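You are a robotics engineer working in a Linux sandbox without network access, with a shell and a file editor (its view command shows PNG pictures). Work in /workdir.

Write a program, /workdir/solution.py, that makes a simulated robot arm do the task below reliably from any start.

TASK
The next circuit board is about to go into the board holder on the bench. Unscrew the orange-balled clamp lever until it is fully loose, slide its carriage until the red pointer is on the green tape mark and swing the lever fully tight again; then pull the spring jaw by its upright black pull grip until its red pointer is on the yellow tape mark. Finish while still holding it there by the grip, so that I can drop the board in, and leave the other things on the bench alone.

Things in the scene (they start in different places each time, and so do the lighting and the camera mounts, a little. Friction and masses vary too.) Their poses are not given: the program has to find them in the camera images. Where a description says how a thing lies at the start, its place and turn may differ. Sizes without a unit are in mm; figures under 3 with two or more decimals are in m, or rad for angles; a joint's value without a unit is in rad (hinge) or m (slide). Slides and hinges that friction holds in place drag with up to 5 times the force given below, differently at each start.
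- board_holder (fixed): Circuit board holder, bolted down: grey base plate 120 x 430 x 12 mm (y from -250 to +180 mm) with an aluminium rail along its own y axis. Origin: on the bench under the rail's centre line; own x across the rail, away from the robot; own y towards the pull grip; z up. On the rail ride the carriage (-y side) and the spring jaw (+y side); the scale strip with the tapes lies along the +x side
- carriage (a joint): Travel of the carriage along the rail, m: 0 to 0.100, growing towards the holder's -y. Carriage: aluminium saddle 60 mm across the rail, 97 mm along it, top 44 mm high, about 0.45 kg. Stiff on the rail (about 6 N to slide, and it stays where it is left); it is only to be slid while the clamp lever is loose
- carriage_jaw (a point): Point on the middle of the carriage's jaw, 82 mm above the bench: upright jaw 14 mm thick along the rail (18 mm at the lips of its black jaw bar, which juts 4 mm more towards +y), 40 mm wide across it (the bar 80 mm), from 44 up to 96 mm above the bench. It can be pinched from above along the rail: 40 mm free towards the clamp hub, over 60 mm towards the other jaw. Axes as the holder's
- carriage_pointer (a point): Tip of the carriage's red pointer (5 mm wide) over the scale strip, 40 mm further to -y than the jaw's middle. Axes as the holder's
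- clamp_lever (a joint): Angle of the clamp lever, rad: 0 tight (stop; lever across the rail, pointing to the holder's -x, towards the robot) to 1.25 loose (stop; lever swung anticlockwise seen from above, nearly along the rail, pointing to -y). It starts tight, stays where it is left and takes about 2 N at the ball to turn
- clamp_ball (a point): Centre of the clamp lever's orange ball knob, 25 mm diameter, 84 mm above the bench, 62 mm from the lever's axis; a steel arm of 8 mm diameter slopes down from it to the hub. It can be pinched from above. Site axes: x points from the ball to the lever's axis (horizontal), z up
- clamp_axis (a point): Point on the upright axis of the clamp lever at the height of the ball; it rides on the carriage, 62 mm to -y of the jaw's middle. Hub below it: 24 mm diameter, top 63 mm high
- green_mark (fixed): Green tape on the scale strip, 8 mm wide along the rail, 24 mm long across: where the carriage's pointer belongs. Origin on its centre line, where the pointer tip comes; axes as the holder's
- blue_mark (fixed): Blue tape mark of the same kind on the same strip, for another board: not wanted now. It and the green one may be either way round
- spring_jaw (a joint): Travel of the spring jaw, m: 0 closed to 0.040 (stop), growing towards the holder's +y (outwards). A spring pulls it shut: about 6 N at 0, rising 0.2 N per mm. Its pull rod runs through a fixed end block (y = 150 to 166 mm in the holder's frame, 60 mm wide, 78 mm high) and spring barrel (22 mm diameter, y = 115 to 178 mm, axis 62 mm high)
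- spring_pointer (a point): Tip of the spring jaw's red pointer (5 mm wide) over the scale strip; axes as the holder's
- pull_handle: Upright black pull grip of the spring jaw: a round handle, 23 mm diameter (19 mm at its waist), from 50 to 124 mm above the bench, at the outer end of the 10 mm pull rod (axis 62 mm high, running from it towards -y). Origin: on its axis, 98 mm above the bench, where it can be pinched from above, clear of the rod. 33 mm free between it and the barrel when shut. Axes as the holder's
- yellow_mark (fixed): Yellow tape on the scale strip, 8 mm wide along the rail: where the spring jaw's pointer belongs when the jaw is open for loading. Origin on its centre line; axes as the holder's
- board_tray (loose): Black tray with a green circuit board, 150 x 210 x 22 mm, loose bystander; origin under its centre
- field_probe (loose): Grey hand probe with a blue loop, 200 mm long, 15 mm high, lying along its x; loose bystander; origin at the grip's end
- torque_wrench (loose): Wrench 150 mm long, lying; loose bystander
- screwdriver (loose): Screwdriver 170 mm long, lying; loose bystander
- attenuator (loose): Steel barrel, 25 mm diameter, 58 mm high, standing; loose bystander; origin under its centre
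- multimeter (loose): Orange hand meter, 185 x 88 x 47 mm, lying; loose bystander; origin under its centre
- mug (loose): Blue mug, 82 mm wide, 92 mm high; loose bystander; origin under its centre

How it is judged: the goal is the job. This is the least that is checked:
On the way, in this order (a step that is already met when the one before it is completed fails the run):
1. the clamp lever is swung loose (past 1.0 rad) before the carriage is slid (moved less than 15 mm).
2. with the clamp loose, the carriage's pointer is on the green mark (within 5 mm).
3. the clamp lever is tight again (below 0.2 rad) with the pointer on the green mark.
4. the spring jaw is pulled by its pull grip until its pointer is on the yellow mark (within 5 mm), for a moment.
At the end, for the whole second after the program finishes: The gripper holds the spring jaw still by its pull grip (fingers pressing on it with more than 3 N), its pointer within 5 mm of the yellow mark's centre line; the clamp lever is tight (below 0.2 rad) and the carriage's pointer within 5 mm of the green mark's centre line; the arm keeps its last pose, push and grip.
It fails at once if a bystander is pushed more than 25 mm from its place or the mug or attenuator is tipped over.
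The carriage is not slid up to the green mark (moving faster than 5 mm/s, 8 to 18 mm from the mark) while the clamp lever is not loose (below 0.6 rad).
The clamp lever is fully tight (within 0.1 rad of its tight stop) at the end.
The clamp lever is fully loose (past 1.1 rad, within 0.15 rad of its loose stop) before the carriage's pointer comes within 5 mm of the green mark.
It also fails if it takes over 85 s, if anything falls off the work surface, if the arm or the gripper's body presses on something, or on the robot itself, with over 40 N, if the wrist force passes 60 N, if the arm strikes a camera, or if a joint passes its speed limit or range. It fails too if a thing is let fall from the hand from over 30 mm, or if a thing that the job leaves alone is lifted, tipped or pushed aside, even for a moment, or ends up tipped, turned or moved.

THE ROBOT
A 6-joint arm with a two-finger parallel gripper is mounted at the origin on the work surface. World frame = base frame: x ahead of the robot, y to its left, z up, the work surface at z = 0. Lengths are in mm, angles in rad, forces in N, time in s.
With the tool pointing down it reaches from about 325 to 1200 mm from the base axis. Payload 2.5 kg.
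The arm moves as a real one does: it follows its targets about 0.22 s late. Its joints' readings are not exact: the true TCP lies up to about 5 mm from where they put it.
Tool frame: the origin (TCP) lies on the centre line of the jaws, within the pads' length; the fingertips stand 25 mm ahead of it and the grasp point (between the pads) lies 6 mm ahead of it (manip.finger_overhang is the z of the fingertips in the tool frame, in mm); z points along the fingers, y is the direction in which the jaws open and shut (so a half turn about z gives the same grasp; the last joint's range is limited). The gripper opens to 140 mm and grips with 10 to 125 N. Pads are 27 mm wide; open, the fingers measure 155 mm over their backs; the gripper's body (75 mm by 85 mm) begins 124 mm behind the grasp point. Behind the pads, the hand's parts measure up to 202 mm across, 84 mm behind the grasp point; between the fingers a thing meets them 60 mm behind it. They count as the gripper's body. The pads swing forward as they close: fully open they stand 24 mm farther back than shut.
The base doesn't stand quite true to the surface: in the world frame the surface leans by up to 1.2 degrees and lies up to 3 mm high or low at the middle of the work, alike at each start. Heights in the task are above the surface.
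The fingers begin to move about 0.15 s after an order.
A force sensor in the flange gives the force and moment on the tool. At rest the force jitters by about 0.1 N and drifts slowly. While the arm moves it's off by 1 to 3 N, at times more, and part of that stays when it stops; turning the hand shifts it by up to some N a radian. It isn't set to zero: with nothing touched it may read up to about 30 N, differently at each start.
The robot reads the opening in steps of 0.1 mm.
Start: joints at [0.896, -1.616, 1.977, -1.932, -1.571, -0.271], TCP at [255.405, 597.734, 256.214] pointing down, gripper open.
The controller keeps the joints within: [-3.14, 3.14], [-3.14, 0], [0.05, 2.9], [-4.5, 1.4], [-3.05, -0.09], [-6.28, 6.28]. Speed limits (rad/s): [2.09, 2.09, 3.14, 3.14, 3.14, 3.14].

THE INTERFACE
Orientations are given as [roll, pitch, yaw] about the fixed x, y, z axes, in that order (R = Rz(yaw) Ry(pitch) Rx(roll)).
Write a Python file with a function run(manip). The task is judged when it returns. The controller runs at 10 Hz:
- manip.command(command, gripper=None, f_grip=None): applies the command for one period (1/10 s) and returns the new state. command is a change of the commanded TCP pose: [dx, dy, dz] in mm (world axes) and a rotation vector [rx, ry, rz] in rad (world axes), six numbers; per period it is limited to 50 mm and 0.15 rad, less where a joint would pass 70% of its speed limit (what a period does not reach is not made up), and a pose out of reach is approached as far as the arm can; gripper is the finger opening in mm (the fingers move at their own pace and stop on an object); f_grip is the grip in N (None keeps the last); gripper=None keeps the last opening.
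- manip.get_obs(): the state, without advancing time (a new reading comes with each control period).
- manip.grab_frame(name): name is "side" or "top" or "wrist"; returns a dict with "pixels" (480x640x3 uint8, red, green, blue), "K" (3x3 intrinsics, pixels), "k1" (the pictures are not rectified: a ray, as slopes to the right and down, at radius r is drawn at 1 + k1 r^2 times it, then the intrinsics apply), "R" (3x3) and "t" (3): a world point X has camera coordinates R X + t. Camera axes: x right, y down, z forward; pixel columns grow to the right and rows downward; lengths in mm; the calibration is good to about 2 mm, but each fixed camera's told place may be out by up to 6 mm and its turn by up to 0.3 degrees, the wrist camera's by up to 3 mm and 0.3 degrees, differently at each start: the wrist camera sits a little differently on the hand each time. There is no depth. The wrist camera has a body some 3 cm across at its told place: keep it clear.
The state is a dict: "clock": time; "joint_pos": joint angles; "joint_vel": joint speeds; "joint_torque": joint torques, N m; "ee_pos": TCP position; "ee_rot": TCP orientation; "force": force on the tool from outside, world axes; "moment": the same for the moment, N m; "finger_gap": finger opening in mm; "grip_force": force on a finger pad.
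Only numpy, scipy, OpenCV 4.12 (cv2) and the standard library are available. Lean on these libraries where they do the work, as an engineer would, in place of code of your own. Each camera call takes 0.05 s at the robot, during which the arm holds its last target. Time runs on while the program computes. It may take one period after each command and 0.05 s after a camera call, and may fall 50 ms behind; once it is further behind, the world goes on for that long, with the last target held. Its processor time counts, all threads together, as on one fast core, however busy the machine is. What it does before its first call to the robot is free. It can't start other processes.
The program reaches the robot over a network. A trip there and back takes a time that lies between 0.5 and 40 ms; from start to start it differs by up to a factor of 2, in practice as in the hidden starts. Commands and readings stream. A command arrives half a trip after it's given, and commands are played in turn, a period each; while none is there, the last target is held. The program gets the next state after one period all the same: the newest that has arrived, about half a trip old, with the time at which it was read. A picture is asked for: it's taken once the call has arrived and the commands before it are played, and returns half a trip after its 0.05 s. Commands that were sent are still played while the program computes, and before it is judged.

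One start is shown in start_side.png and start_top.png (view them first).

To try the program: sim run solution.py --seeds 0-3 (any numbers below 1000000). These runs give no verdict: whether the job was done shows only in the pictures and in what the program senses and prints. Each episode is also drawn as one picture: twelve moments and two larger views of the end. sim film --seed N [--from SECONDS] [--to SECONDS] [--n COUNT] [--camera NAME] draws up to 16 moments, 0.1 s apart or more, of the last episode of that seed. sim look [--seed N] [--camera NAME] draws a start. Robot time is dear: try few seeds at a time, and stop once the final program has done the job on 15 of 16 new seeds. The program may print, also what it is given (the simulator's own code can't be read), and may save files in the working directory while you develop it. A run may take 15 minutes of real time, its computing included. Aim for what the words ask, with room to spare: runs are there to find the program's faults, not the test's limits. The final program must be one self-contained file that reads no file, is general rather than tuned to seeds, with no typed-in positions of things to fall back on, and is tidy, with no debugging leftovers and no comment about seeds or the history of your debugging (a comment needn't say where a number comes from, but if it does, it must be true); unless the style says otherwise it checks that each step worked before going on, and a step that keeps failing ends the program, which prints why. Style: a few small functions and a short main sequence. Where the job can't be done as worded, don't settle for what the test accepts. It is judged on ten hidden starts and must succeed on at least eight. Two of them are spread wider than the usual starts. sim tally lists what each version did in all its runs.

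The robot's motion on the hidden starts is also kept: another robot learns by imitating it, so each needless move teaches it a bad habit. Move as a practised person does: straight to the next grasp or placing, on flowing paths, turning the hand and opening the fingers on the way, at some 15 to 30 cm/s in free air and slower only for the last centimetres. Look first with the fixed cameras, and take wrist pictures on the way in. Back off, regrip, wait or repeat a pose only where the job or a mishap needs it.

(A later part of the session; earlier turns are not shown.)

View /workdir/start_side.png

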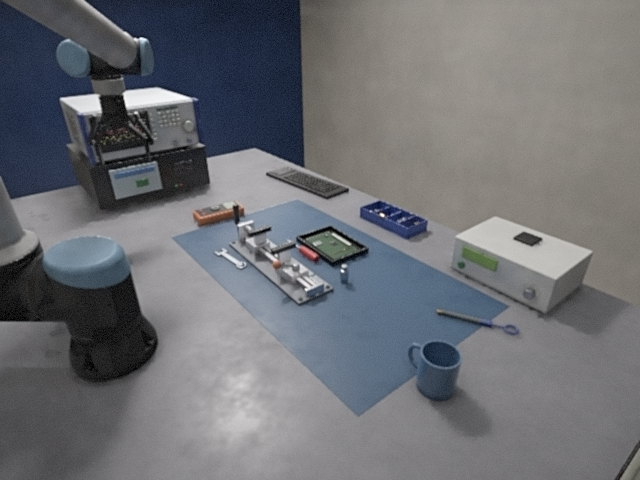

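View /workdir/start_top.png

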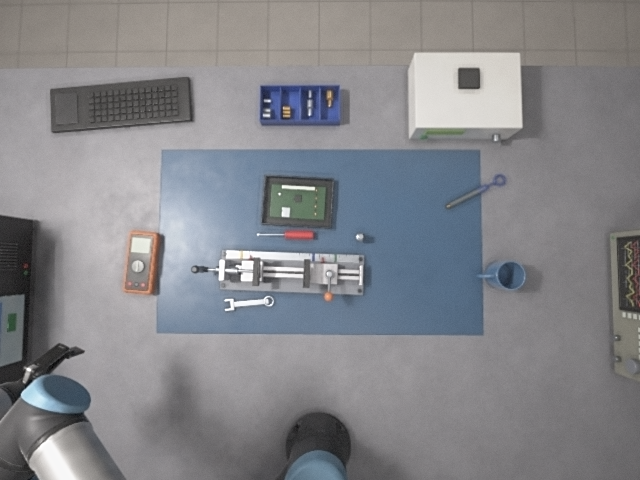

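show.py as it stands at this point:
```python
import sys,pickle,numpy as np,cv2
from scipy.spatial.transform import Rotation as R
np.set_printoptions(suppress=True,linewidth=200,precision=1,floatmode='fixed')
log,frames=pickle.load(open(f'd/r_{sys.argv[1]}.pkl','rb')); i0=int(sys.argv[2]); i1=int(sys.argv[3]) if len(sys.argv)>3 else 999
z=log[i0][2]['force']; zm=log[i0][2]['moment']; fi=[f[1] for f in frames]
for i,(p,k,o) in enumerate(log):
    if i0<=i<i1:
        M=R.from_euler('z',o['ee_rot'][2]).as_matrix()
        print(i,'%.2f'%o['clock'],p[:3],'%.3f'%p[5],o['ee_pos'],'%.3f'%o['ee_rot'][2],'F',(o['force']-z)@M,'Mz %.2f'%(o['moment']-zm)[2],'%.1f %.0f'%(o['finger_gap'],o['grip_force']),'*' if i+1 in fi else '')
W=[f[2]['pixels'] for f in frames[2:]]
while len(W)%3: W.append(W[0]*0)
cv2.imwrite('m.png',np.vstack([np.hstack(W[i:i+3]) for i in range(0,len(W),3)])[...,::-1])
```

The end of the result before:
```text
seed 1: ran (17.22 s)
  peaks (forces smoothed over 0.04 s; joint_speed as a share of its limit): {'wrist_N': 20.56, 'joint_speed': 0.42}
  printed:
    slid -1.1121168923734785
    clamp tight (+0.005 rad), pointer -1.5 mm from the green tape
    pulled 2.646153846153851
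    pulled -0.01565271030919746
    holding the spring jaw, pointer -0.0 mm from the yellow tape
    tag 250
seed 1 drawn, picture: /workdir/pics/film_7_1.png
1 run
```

```bash
cd /workdir; python3 show.py 250 32
```

View /workdir/m.png

View /workdir/pics/film_7_1.png

```text
32 3.51 [446.5 -56.4  91.0] 0.227 [447.0 -56.2  94.4] 0.227 F [0.0 0.0 0.0] Mz 0.00 50.0 0 
33 3.61 [446.5 -56.4  91.0] 0.227 [446.8 -56.3  92.5] 0.227 F [ 0.7 -0.1 -0.4] Mz 0.02 50.0 0 
34 3.71 [446.5 -56.4  91.0] 0.227 [446.7 -56.4  91.6] 0.227 F [ 0.6 -0.2 -0.2] Mz 0.00 50.0 0 
35 3.81 [446.5 -56.4  91.0] 0.227 [446.6 -56.4  91.3] 0.227 F [ 0.4  0.0 -0.3] Mz 0.01 40.1 0 
36 3.91 [446.5 -56.4  91.0] 0.227 [446.6 -56.3  91.2] 0.227 F [-5.3  6.5 13.7] Mz 0.02 21.7 46 
37 4.01 [447.1 -58.8  91.1] 0.267 [446.6 -56.5  91.2] 0.229 F [-4.7  7.0 12.2] Mz -0.02 21.7 46 
38 4.11 [448.6 -63.6  91.2] 0.347 [446.9 -57.5  91.3] 0.247 F [-3.7  6.7 11.7] Mz -0.02 21.7 46 
39 4.21 [451.5 -70.4  91.3] 0.467 [447.6 -60.2  91.3] 0.294 F [-4.6  5.9 11.6] Mz -0.04 21.7 46 
40 4.31 [455.6 -77.4  91.4] 0.597 [449.3 -64.7  91.2] 0.373 F [-5.1  5.7 10.9] Mz -0.04 21.7 46 
41 4.41 [460.5 -83.7  91.5] 0.727 [451.9 -70.5  91.3] 0.477 F [-7.9  6.9 13.1] Mz -0.02 21.7 46 
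42 4.51 [466.2 -89.4  91.6] 0.857 [455.7 -76.8  91.4] 0.596 F [-7.5  6.8 11.3] Mz 0.01 21.7 46 
43 4.61 [472.5 -94.3  91.7] 0.987 [460.4 -82.9  91.4] 0.720 F [-6.5  5.0 10.6] Mz 0.03 21.7 46 
44 4.71 [479.5 -98.3  91.7] 1.117 [465.9 -88.4  91.5] 0.848 F [-6.2  3.4  7.6] Mz 0.04 21.7 46 
45 4.81 [ 486.6 -101.3   91.8] 1.241 [472.1 -93.3  91.6] 0.977 F [-3.8  5.3  7.8] Mz 0.06 21.7 46 
46 4.91 [ 492.2 -102.9   91.8] 1.336 [478.8 -97.1  91.7] 1.103 F [-1.7  5.0  6.3] Mz 0.10 21.7 46 
47 5.01 [ 496.1 -103.8   91.9] 1.400 [ 485.1 -100.0   91.8] 1.215 F [1.6 4.9 8.0] Mz 0.11 21.7 46 
48 5.11 [ 498.2 -104.1   91.9] 1.434 [ 490.3 -101.8   91.8] 1.305 F [5.4 3.8 8.6] Mz 0.12 21.7 46 
49 5.21 [ 498.4 -104.1   92.0] 1.437 [ 494.2 -102.7   91.9] 1.369 F [7.9 3.3 9.2] Mz 0.13 21.7 46 
50 5.31 [ 499.0 -104.1   92.1] 1.447 [ 496.4 -103.2   91.9] 1.406 F [ 9.1  3.9 10.5] Mz 0.13 21.7 46 
51 5.41 [ 499.6 -104.1   92.2] 1.457 [ 497.7 -103.4   92.0] 1.428 F [8.9 3.4 9.7] Mz 0.11 21.7 46 
52 5.51 [ 500.2 -104.1   92.2] 1.467 [ 498.5 -103.5   92.0] 1.443 F [9.1 2.9 9.5] Mz 0.11 21.7 46 
53 5.61 [ 500.9 -104.1   92.3] 1.477 [ 499.2 -103.6   92.0] 1.455 F [9.0 3.0 8.4] Mz 0.09 21.7 46 
54 5.71 [ 501.5 -104.1   92.4] 1.487 [ 499.9 -103.6   92.1] 1.466 F [8.0 2.9 7.1] Mz 0.09 21.7 46 
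55 5.81 [ 502.1 -104.1   92.4] 1.497 [ 500.5 -103.6   92.1] 1.476 F [7.2 2.6 6.8] Mz 0.09 21.7 46 
56 5.91 [ 502.7 -104.1   92.5] 1.507 [ 500.9 -103.7   92.1] 1.486 F [ 7.1  8.4 10.2] Mz -0.06 21.7 46 
57 6.01 [ 500.8 -104.0   92.5] 1.476 [ 501.1 -103.7   92.0] 1.494 F [ 6.5 12.2 13.3] Mz -0.17 21.7 46 
58 6.11 [ 501.4 -106.4   92.6] 1.476 [ 500.9 -103.8   92.1] 1.489 F [7.9 8.1 9.6] Mz -0.09 21.7 46 
59 6.21 [ 502.5 -111.3   92.7] 1.476 [ 500.9 -104.4   92.1] 1.483 F [12.2  5.3  8.2] Mz 0.01 21.7 46 
60 6.31 [ 504.2 -118.6   92.8] 1.476 [ 501.4 -107.1   92.2] 1.480 F [13.0  3.0  5.3] Mz 0.07 21.7 45 
61 6.41 [ 506.0 -126.4   92.8] 1.476 [ 502.4 -111.8   92.2] 1.478 F [13.8  2.1  5.3] Mz 0.10 21.7 45 
62 6.51 [ 507.8 -134.2   92.8] 1.476 [ 503.8 -118.0   92.2] 1.477 F [12.7  1.5  4.2] Mz 0.10 21.7 45 
63 6.61 [ 509.3 -140.6   92.9] 1.476 [ 505.4 -125.1   92.2] 1.477 F [12.9  2.5  3.4] Mz 0.11 21.7 45 
64 6.71 [ 510.4 -145.2   92.9] 1.476 [ 507.0 -132.0   92.2] 1.477 F [11.1  3.7  5.3] Mz 0.14 21.7 45 
65 6.81 [ 510.9 -147.8   92.9] 1.476 [ 508.3 -137.9   92.3] 1.476 F [12.9  2.5  3.2] Mz 0.13 21.7 45 
66 6.91 [ 511.0 -148.2   92.9] 1.476 [ 509.3 -142.3   92.2] 1.476 F [12.1  2.8  3.3] Mz 0.12 21.7 45 
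67 7.01 [ 511.0 -148.2   92.9] 1.476 [ 509.9 -144.9   92.3] 1.476 F [12.0  2.1  3.7] Mz 0.12 21.7 45 
68 7.11 [ 511.0 -148.2   93.0] 1.476 [ 510.1 -146.2   92.3] 1.476 F [12.6  2.1  3.6] Mz 0.11 21.7 45 
69 7.21 [ 511.0 -148.2   93.0] 1.476 [ 510.3 -146.7   92.3] 1.476 F [12.0  2.1  3.0] Mz 0.10 21.7 45 
70 7.31 [ 511.0 -148.2   93.0] 1.476 [ 510.3 -147.0   92.3] 1.476 F [12.2  2.0  3.1] Mz 0.10 21.7 45 *
71 7.46 [ 508.6 -147.8   93.0] 1.436 [ 510.3 -147.1   92.3] 1.474 F [12.4  0.0  2.1] Mz 0.16 21.7 45 
72 7.56 [ 503.7 -146.9   93.0] 1.356 [ 509.6 -147.0   92.5] 1.456 F [11.9 -7.0 -5.5] Mz 0.35 21.7 45 
73 7.66 [ 496.6 -144.8   93.0] 1.236 [ 506.8 -146.5   92.4] 1.410 F [ 8.9 -6.9 -6.3] Mz 0.36 21.7 44 
74 7.76 [ 489.2 -141.6   92.9] 1.106 [ 502.0 -145.5   92.4] 1.330 F [ 5.3 -8.2 -7.8] Mz 0.34 21.7 44 
75 7.86 [ 482.2 -137.5   92.9] 0.976 [ 495.8 -143.5   92.4] 1.226 F [  3.7  -6.9 -13.1] Mz 0.30 21.7 44 
76 7.96 [ 475.9 -132.5   92.8] 0.846 [ 489.0 -140.6   92.3] 1.108 F [  2.7  -8.1 -14.1] Mz 0.27 21.7 44 
77 8.06 [ 470.2 -126.8   92.7] 0.716 [ 482.4 -136.7   92.2] 0.983 F [  0.7  -5.0 -15.8] Mz 0.24 21.7 44 
78 8.16 [ 465.3 -120.4   92.6] 0.586 [ 476.2 -131.9   92.2] 0.855 F [ -0.8  -8.3 -16.0] Mz 0.24 21.7 44 
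79 8.26 [ 461.5 -113.8   92.5] 0.462 [ 470.6 -126.4   92.1] 0.726 F [ -3.1  -6.5 -13.9] Mz 0.22 21.7 44 
80 8.36 [ 459.1 -108.4   92.3] 0.368 [ 465.8 -120.4   92.0] 0.600 F [ -3.5  -5.5 -12.5] Mz 0.21 21.7 44 
81 8.46 [ 457.8 -104.7   92.3] 0.304 [ 462.2 -114.6   91.9] 0.488 F [ -1.4  -5.4 -11.7] Mz 0.20 21.7 45 
82 8.56 [ 457.2 -102.6   92.2] 0.269 [ 459.7 -109.7   91.8] 0.398 F [  0.1  -4.3 -11.2] Mz 0.20 21.7 45 
83 8.66 [ 457.1 -102.5   92.1] 0.267 [ 458.3 -106.1   91.8] 0.335 F [  1.6  -4.2 -11.4] Mz 0.19 21.7 45 
84 8.76 [ 457.0 -101.9   92.0] 0.257 [ 457.5 -104.0   91.8] 0.298 F [  4.0  -4.4 -10.9] Mz 0.22 21.7 45 
85 8.86 [ 456.8 -101.3   91.9] 0.247 [ 457.1 -102.9   91.8] 0.276 F [ 3.3 -4.4 -9.3] Mz 0.23 21.7 45 
86 8.96 [ 456.7 -100.7   91.9] 0.237 [ 456.9 -102.0   91.7] 0.261 F [ 2.9 -3.4 -8.8] Mz 0.23 21.7 45 
87 9.06 [ 456.5 -100.1   91.8] 0.227 [ 456.7 -101.3   91.7] 0.249 F [ 3.1 -3.8 -7.7] Mz 0.24 21.7 45 
88 9.16 [456.4 -99.5  91.8] 0.217 [ 456.6 -100.7   91.7] 0.238 F [ 2.1 -3.6 -5.7] Mz 0.26 21.7 45 
89 9.26 [456.3 -98.9  91.7] 0.207 [ 456.5 -100.1   91.6] 0.228 F [ 1.7 -3.0 -4.8] Mz 0.28 21.7 45 
90 9.36 [456.1 -98.3  91.7] 0.197 [456.3 -99.5  91.6] 0.218 F [ 0.8 -3.1 -4.2] Mz 0.28 21.7 45 
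91 9.46 [456.0 -97.7  91.7] 0.187 [456.2 -99.0  91.7] 0.208 F [ 0.9 -5.7 -5.7] Mz 0.35 21.7 45 
92 9.56 [455.9 -97.0  91.7] 0.177 [456.2 -98.7  91.8] 0.198 F [  2.1 -11.2  -9.2] Mz 0.53 21.7 45 
93 9.66 [456.3 -98.9  91.6] 0.208 [456.1 -98.4  91.7] 0.190 F [  1.6 -12.5  -9.9] Mz 0.65 21.7 45 *
94 9.82 [456.3 -98.9  91.6] 0.208 [456.2 -98.8  91.6] 0.199 F [-0.1 -6.3 -4.0] Mz 0.48 21.7 45 
95 9.92 [456.3 -98.9  91.6] 0.208 [456.1 -98.7  91.5] 0.203 F [-0.3 -0.5  0.2] Mz 0.00 31.5 0 
96 10.02 [456.3 -98.9  98.6] 0.208 [456.2 -98.8  91.9] 0.206 F [-0.1 -0.3 -0.6] Mz 0.00 49.8 0 
97 10.12 [456.3 -98.9 112.6] 0.208 [456.1 -98.8  94.9] 0.207 F [ 0.3 -0.8 -0.4] Mz 0.00 50.0 0 
98 10.22 [456.2 -98.2 133.6] 0.208 [456.2 -98.8 102.9] 0.208 F [ 0.5 -1.6 -0.4] Mz -0.01 50.0 0 
99 10.32 [455.6 -90.4 160.3] 0.209 [456.4 -98.3 116.8] 0.208 F [ 1.0 -2.4 -1.0] Mz 0.00 50.0 0 
100 10.42 [454.0 -70.5 180.8] 0.211 [456.6 -94.7 136.3] 0.208 F [-0.5 -1.7 -0.8] Mz 0.00 50.0 0 
101 10.52 [451.9 -43.1 189.2] 0.212 [456.3 -84.1 157.1] 0.209 F [ 0.3 -4.0 -0.1] Mz -0.01 50.0 0 
102 10.62 [449.6 -14.2 190.0] 0.214 [455.2 -65.6 173.2] 0.210 F [ 1.3 -2.3  0.2] Mz -0.02 50.0 0 
103 10.72 [447.3  14.7 190.0] 0.216 [453.4 -41.5 182.4] 0.212 F [-0.7 -1.8  1.7] Mz -0.00 50.0 0 
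104 10.82 [445.0  43.6 190.0] 0.218 [451.3 -14.7 186.8] 0.214 F [-1.2  1.1  0.3] Mz 0.00 50.0 0 
105 10.92 [442.7  72.6 190.0] 0.220 [449.1  13.3 188.7] 0.216 F [ 1.2 -0.1  1.5] Mz -0.00 50.0 0 
106 11.02 [440.4 101.5 190.0] 0.222 [446.9  41.8 189.5] 0.218 F [-0.6 -1.0  0.6] Mz 0.01 50.0 0 
107 11.12 [438.1 130.4 190.0] 0.224 [444.6  70.5 189.8] 0.220 F [ 0.7 -1.1  0.9] Mz -0.00 50.0 0 
108 11.22 [435.8 159.3 190.0] 0.225 [442.3  99.2 189.9] 0.222 F [0.4 0.3 0.7] Mz -0.01 50.0 0 
109 11.32 [433.5 188.2 190.0] 0.226 [440.1 128.0 190.1] 0.223 F [0.7 2.8 0.9] Mz -0.01 50.0 0 
110 11.42 [431.2 217.1 190.0] 0.227 [437.8 156.8 190.1] 0.225 F [ 1.5 -0.5 -1.6] Mz -0.01 50.0 0 
111 11.52 [428.9 246.0 190.0] 0.227 [435.5 185.5 190.2] 0.226 F [ 0.3 -2.1 -0.4] Mz -0.00 50.0 0 *
112 11.67 [427.4 272.9 188.0] 0.227 [432.1 224.5 190.1] 0.227 F [-1.5 -1.8 -0.2] Mz -0.01 50.0 0 
113 11.77 [426.6 295.5 179.4] 0.227 [430.4 247.3 189.1] 0.227 F [ 0.4 -0.8  1.5] Mz 0.01 50.0 0 
114 11.87 [426.3 310.8 165.0] 0.227 [429.3 270.0 185.0] 0.227 F [-0.8  0.2  2.2] Mz -0.00 50.0 0 
115 11.97 [426.1 318.5 148.9] 0.227 [428.4 289.6 176.2] 0.227 F [ 1.2 -1.7  1.2] Mz -0.00 50.0 0 
116 12.07 [425.8 321.5 134.4] 0.227 [427.6 304.1 163.8] 0.227 F [ 1.1  0.7 -0.1] Mz -0.00 50.0 0 
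117 12.17 [425.8 322.3 122.6] 0.227 [427.0 313.1 149.9] 0.227 F [ 0.7  1.1 -0.5] Mz -0.01 50.0 0 
118 12.27 [425.8 322.3 113.7] 0.227 [426.5 318.1 136.7] 0.227 F [ 0.6  0.7 -0.5] Mz 0.00 50.0 0 
119 12.37 [425.8 322.3 107.8] 0.227 [426.1 320.5 125.4] 0.227 F [-0.1 -0.7 -0.4] Mz -0.00 50.0 0 
120 12.47 [425.8 322.3 105.0] 0.227 [425.9 321.5 116.7] 0.227 F [0.1 0.1 0.9] Mz 0.00 50.0 0 
121 12.57 [425.8 322.3 105.0] 0.227 [425.8 322.0 110.8] 0.227 F [ 0.5 -0.3  0.7] Mz 0.00 50.0 0 
122 12.67 [425.8 322.3 105.0] 0.227 [425.7 322.2 107.5] 0.227 F [ 0.4 -0.2  1.1] Mz 0.00 50.0 0 
123 12.77 [425.8 322.3 105.0] 0.227 [425.7 322.2 106.1] 0.227 F [-0.4 -0.5  1.0] Mz -0.00 50.0 0 
124 12.87 [425.8 322.3 105.0] 0.227 [425.8 322.3 105.5] 0.227 F [ 0.2 -0.3  0.5] Mz 0.01 50.0 0 
125 12.97 [425.8 322.3 105.0] 0.227 [425.8 322.3 105.2] 0.227 F [ 0.3 -0.2  0.6] Mz 0.01 40.1 0 
126 13.07 [425.8 322.3 105.0] 0.227 [425.8 323.1 105.4] 0.227 F [-3.9 10.7  5.7] Mz -0.03 20.9 46 
127 13.17 [425.3 324.3 105.0] 0.227 [425.7 323.1 105.3] 0.227 F [-2.6  9.2  6.3] Mz -0.02 20.9 47 
128 13.27 [424.4 328.2 105.1] 0.227 [425.6 323.6 105.2] 0.227 F [-1.9 -2.3  5.6] Mz 0.03 20.9 47 
129 13.37 [423.0 334.0 105.1] 0.227 [425.2 325.2 105.2] 0.227 F [-2.3 -7.9  6.6] Mz 0.04 20.9 47 
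130 13.47 [421.9 339.2 105.1] 0.227 [424.4 328.9 105.2] 0.227 F [-2.7 -9.3  6.2] Mz 0.05 20.9 47 
131 13.57 [421.0 342.9 105.1] 0.227 [423.3 333.4 105.2] 0.227 F [ -2.1 -10.0   5.4] Mz 0.05 20.9 47 
132 13.67 [420.5 345.1 105.2] 0.227 [422.4 337.6 105.2] 0.227 F [ -0.8 -10.4   4.3] Mz 0.05 20.9 47 
133 13.77 [420.4 345.6 105.2] 0.227 [421.6 340.9 105.2] 0.227 F [ -0.6 -10.8   3.4] Mz 0.06 20.9 47 
134 13.87 [420.4 345.6 105.2] 0.227 [421.1 343.0 105.2] 0.227 F [ -0.4 -10.9   2.9] Mz 0.07 20.9 47 
135 13.97 [420.4 345.6 105.2] 0.227 [420.8 344.1 105.2] 0.227 F [ -0.9 -10.9   2.7] Mz 0.05 20.9 47 
136 14.07 [420.4 345.6 105.2] 0.227 [420.7 344.6 105.2] 0.227 F [ -0.7 -11.4   3.1] Mz 0.07 20.9 47 
137 14.17 [420.4 345.6 105.2] 0.227 [420.7 344.8 105.2] 0.227 F [ -0.4 -11.4   3.2] Mz 0.06 20.9 47 *
138 14.32 [419.9 347.6 105.2] 0.227 [420.6 345.1 105.2] 0.227 F [ -0.7 -11.5   2.9] Mz 0.06 20.9 47 
139 14.42 [419.8 348.2 105.2] 0.227 [420.5 345.8 105.2] 0.227 F [ -0.8 -11.6   2.5] Mz 0.05 20.9 47 
140 14.52 [419.8 348.2 105.2] 0.227 [420.3 346.6 105.2] 0.227 F [ -0.8 -11.4   2.7] Mz 0.06 20.9 47 
141 14.62 [419.8 348.2 105.2] 0.227 [420.2 347.1 105.2] 0.227 F [ -0.4 -11.5   2.6] Mz 0.06 20.9 47 
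142 14.72 [419.8 348.2 105.2] 0.227 [420.1 347.4 105.2] 0.227 F [ -0.5 -11.8   2.9] Mz 0.06 20.9 47 *
143 14.87 [419.8 348.2 105.2] 0.227 [420.1 347.5 105.2] 0.227 F [ -0.5 -11.7   2.7] Mz 0.06 20.9 47 
144 14.97 [419.8 348.2 105.2] 0.227 [420.0 347.5 105.2] 0.227 F [ -0.4 -11.7   2.8] Mz 0.05 20.9 47 
145 15.07 [419.8 348.2 105.2] 0.227 [420.1 347.5 105.2] 0.227 F [ -0.4 -11.7   2.9] Mz 0.06 20.9 47 
146 15.17 [419.8 348.2 105.2] 0.227 [420.0 347.5 105.2] 0.227 F [ -0.5 -11.7   2.8] Mz 0.06 20.9 47 
147 15.27 [419.8 348.2 105.2] 0.227 [420.1 347.5 105.2] 0.227 F [ -0.5 -11.7   2.9] Mz 0.07 20.9 47 
148 15.37 [419.8 348.2 105.2] 0.227 [420.0 347.5 105.2] 0.227 F [ -0.4 -11.9   3.0] Mz 0.06 20.9 47 
149 15.47 [419.8 348.2 105.2] 0.227 [420.0 347.6 105.2] 0.227 F [ -0.3 -11.9   2.8] Mz 0.06 20.9 47 
150 15.57 [419.8 348.2 105.2] 0.227 [420.1 347.5 105.2] 0.227 F [ -0.4 -11.8   2.7] Mz 0.07 20.9 47 
151 15.67 [419.8 348.2 105.2] 0.227 [420.0 347.5 105.2] 0.227 F [ -0.5 -11.9   2.7] Mz 0.06 20.9 47 
152 15.77 [419.8 348.2 105.2] 0.227 [420.1 347.5 105.2] 0.227 F [ -0.2 -11.8   2.8] Mz 0.07 20.9 47 
153 15.87 [419.8 348.2 105.2] 0.227 [420.0 347.6 105.2] 0.227 F [ -0.4 -12.0   2.7] Mz 0.05 20.9 47 *
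```

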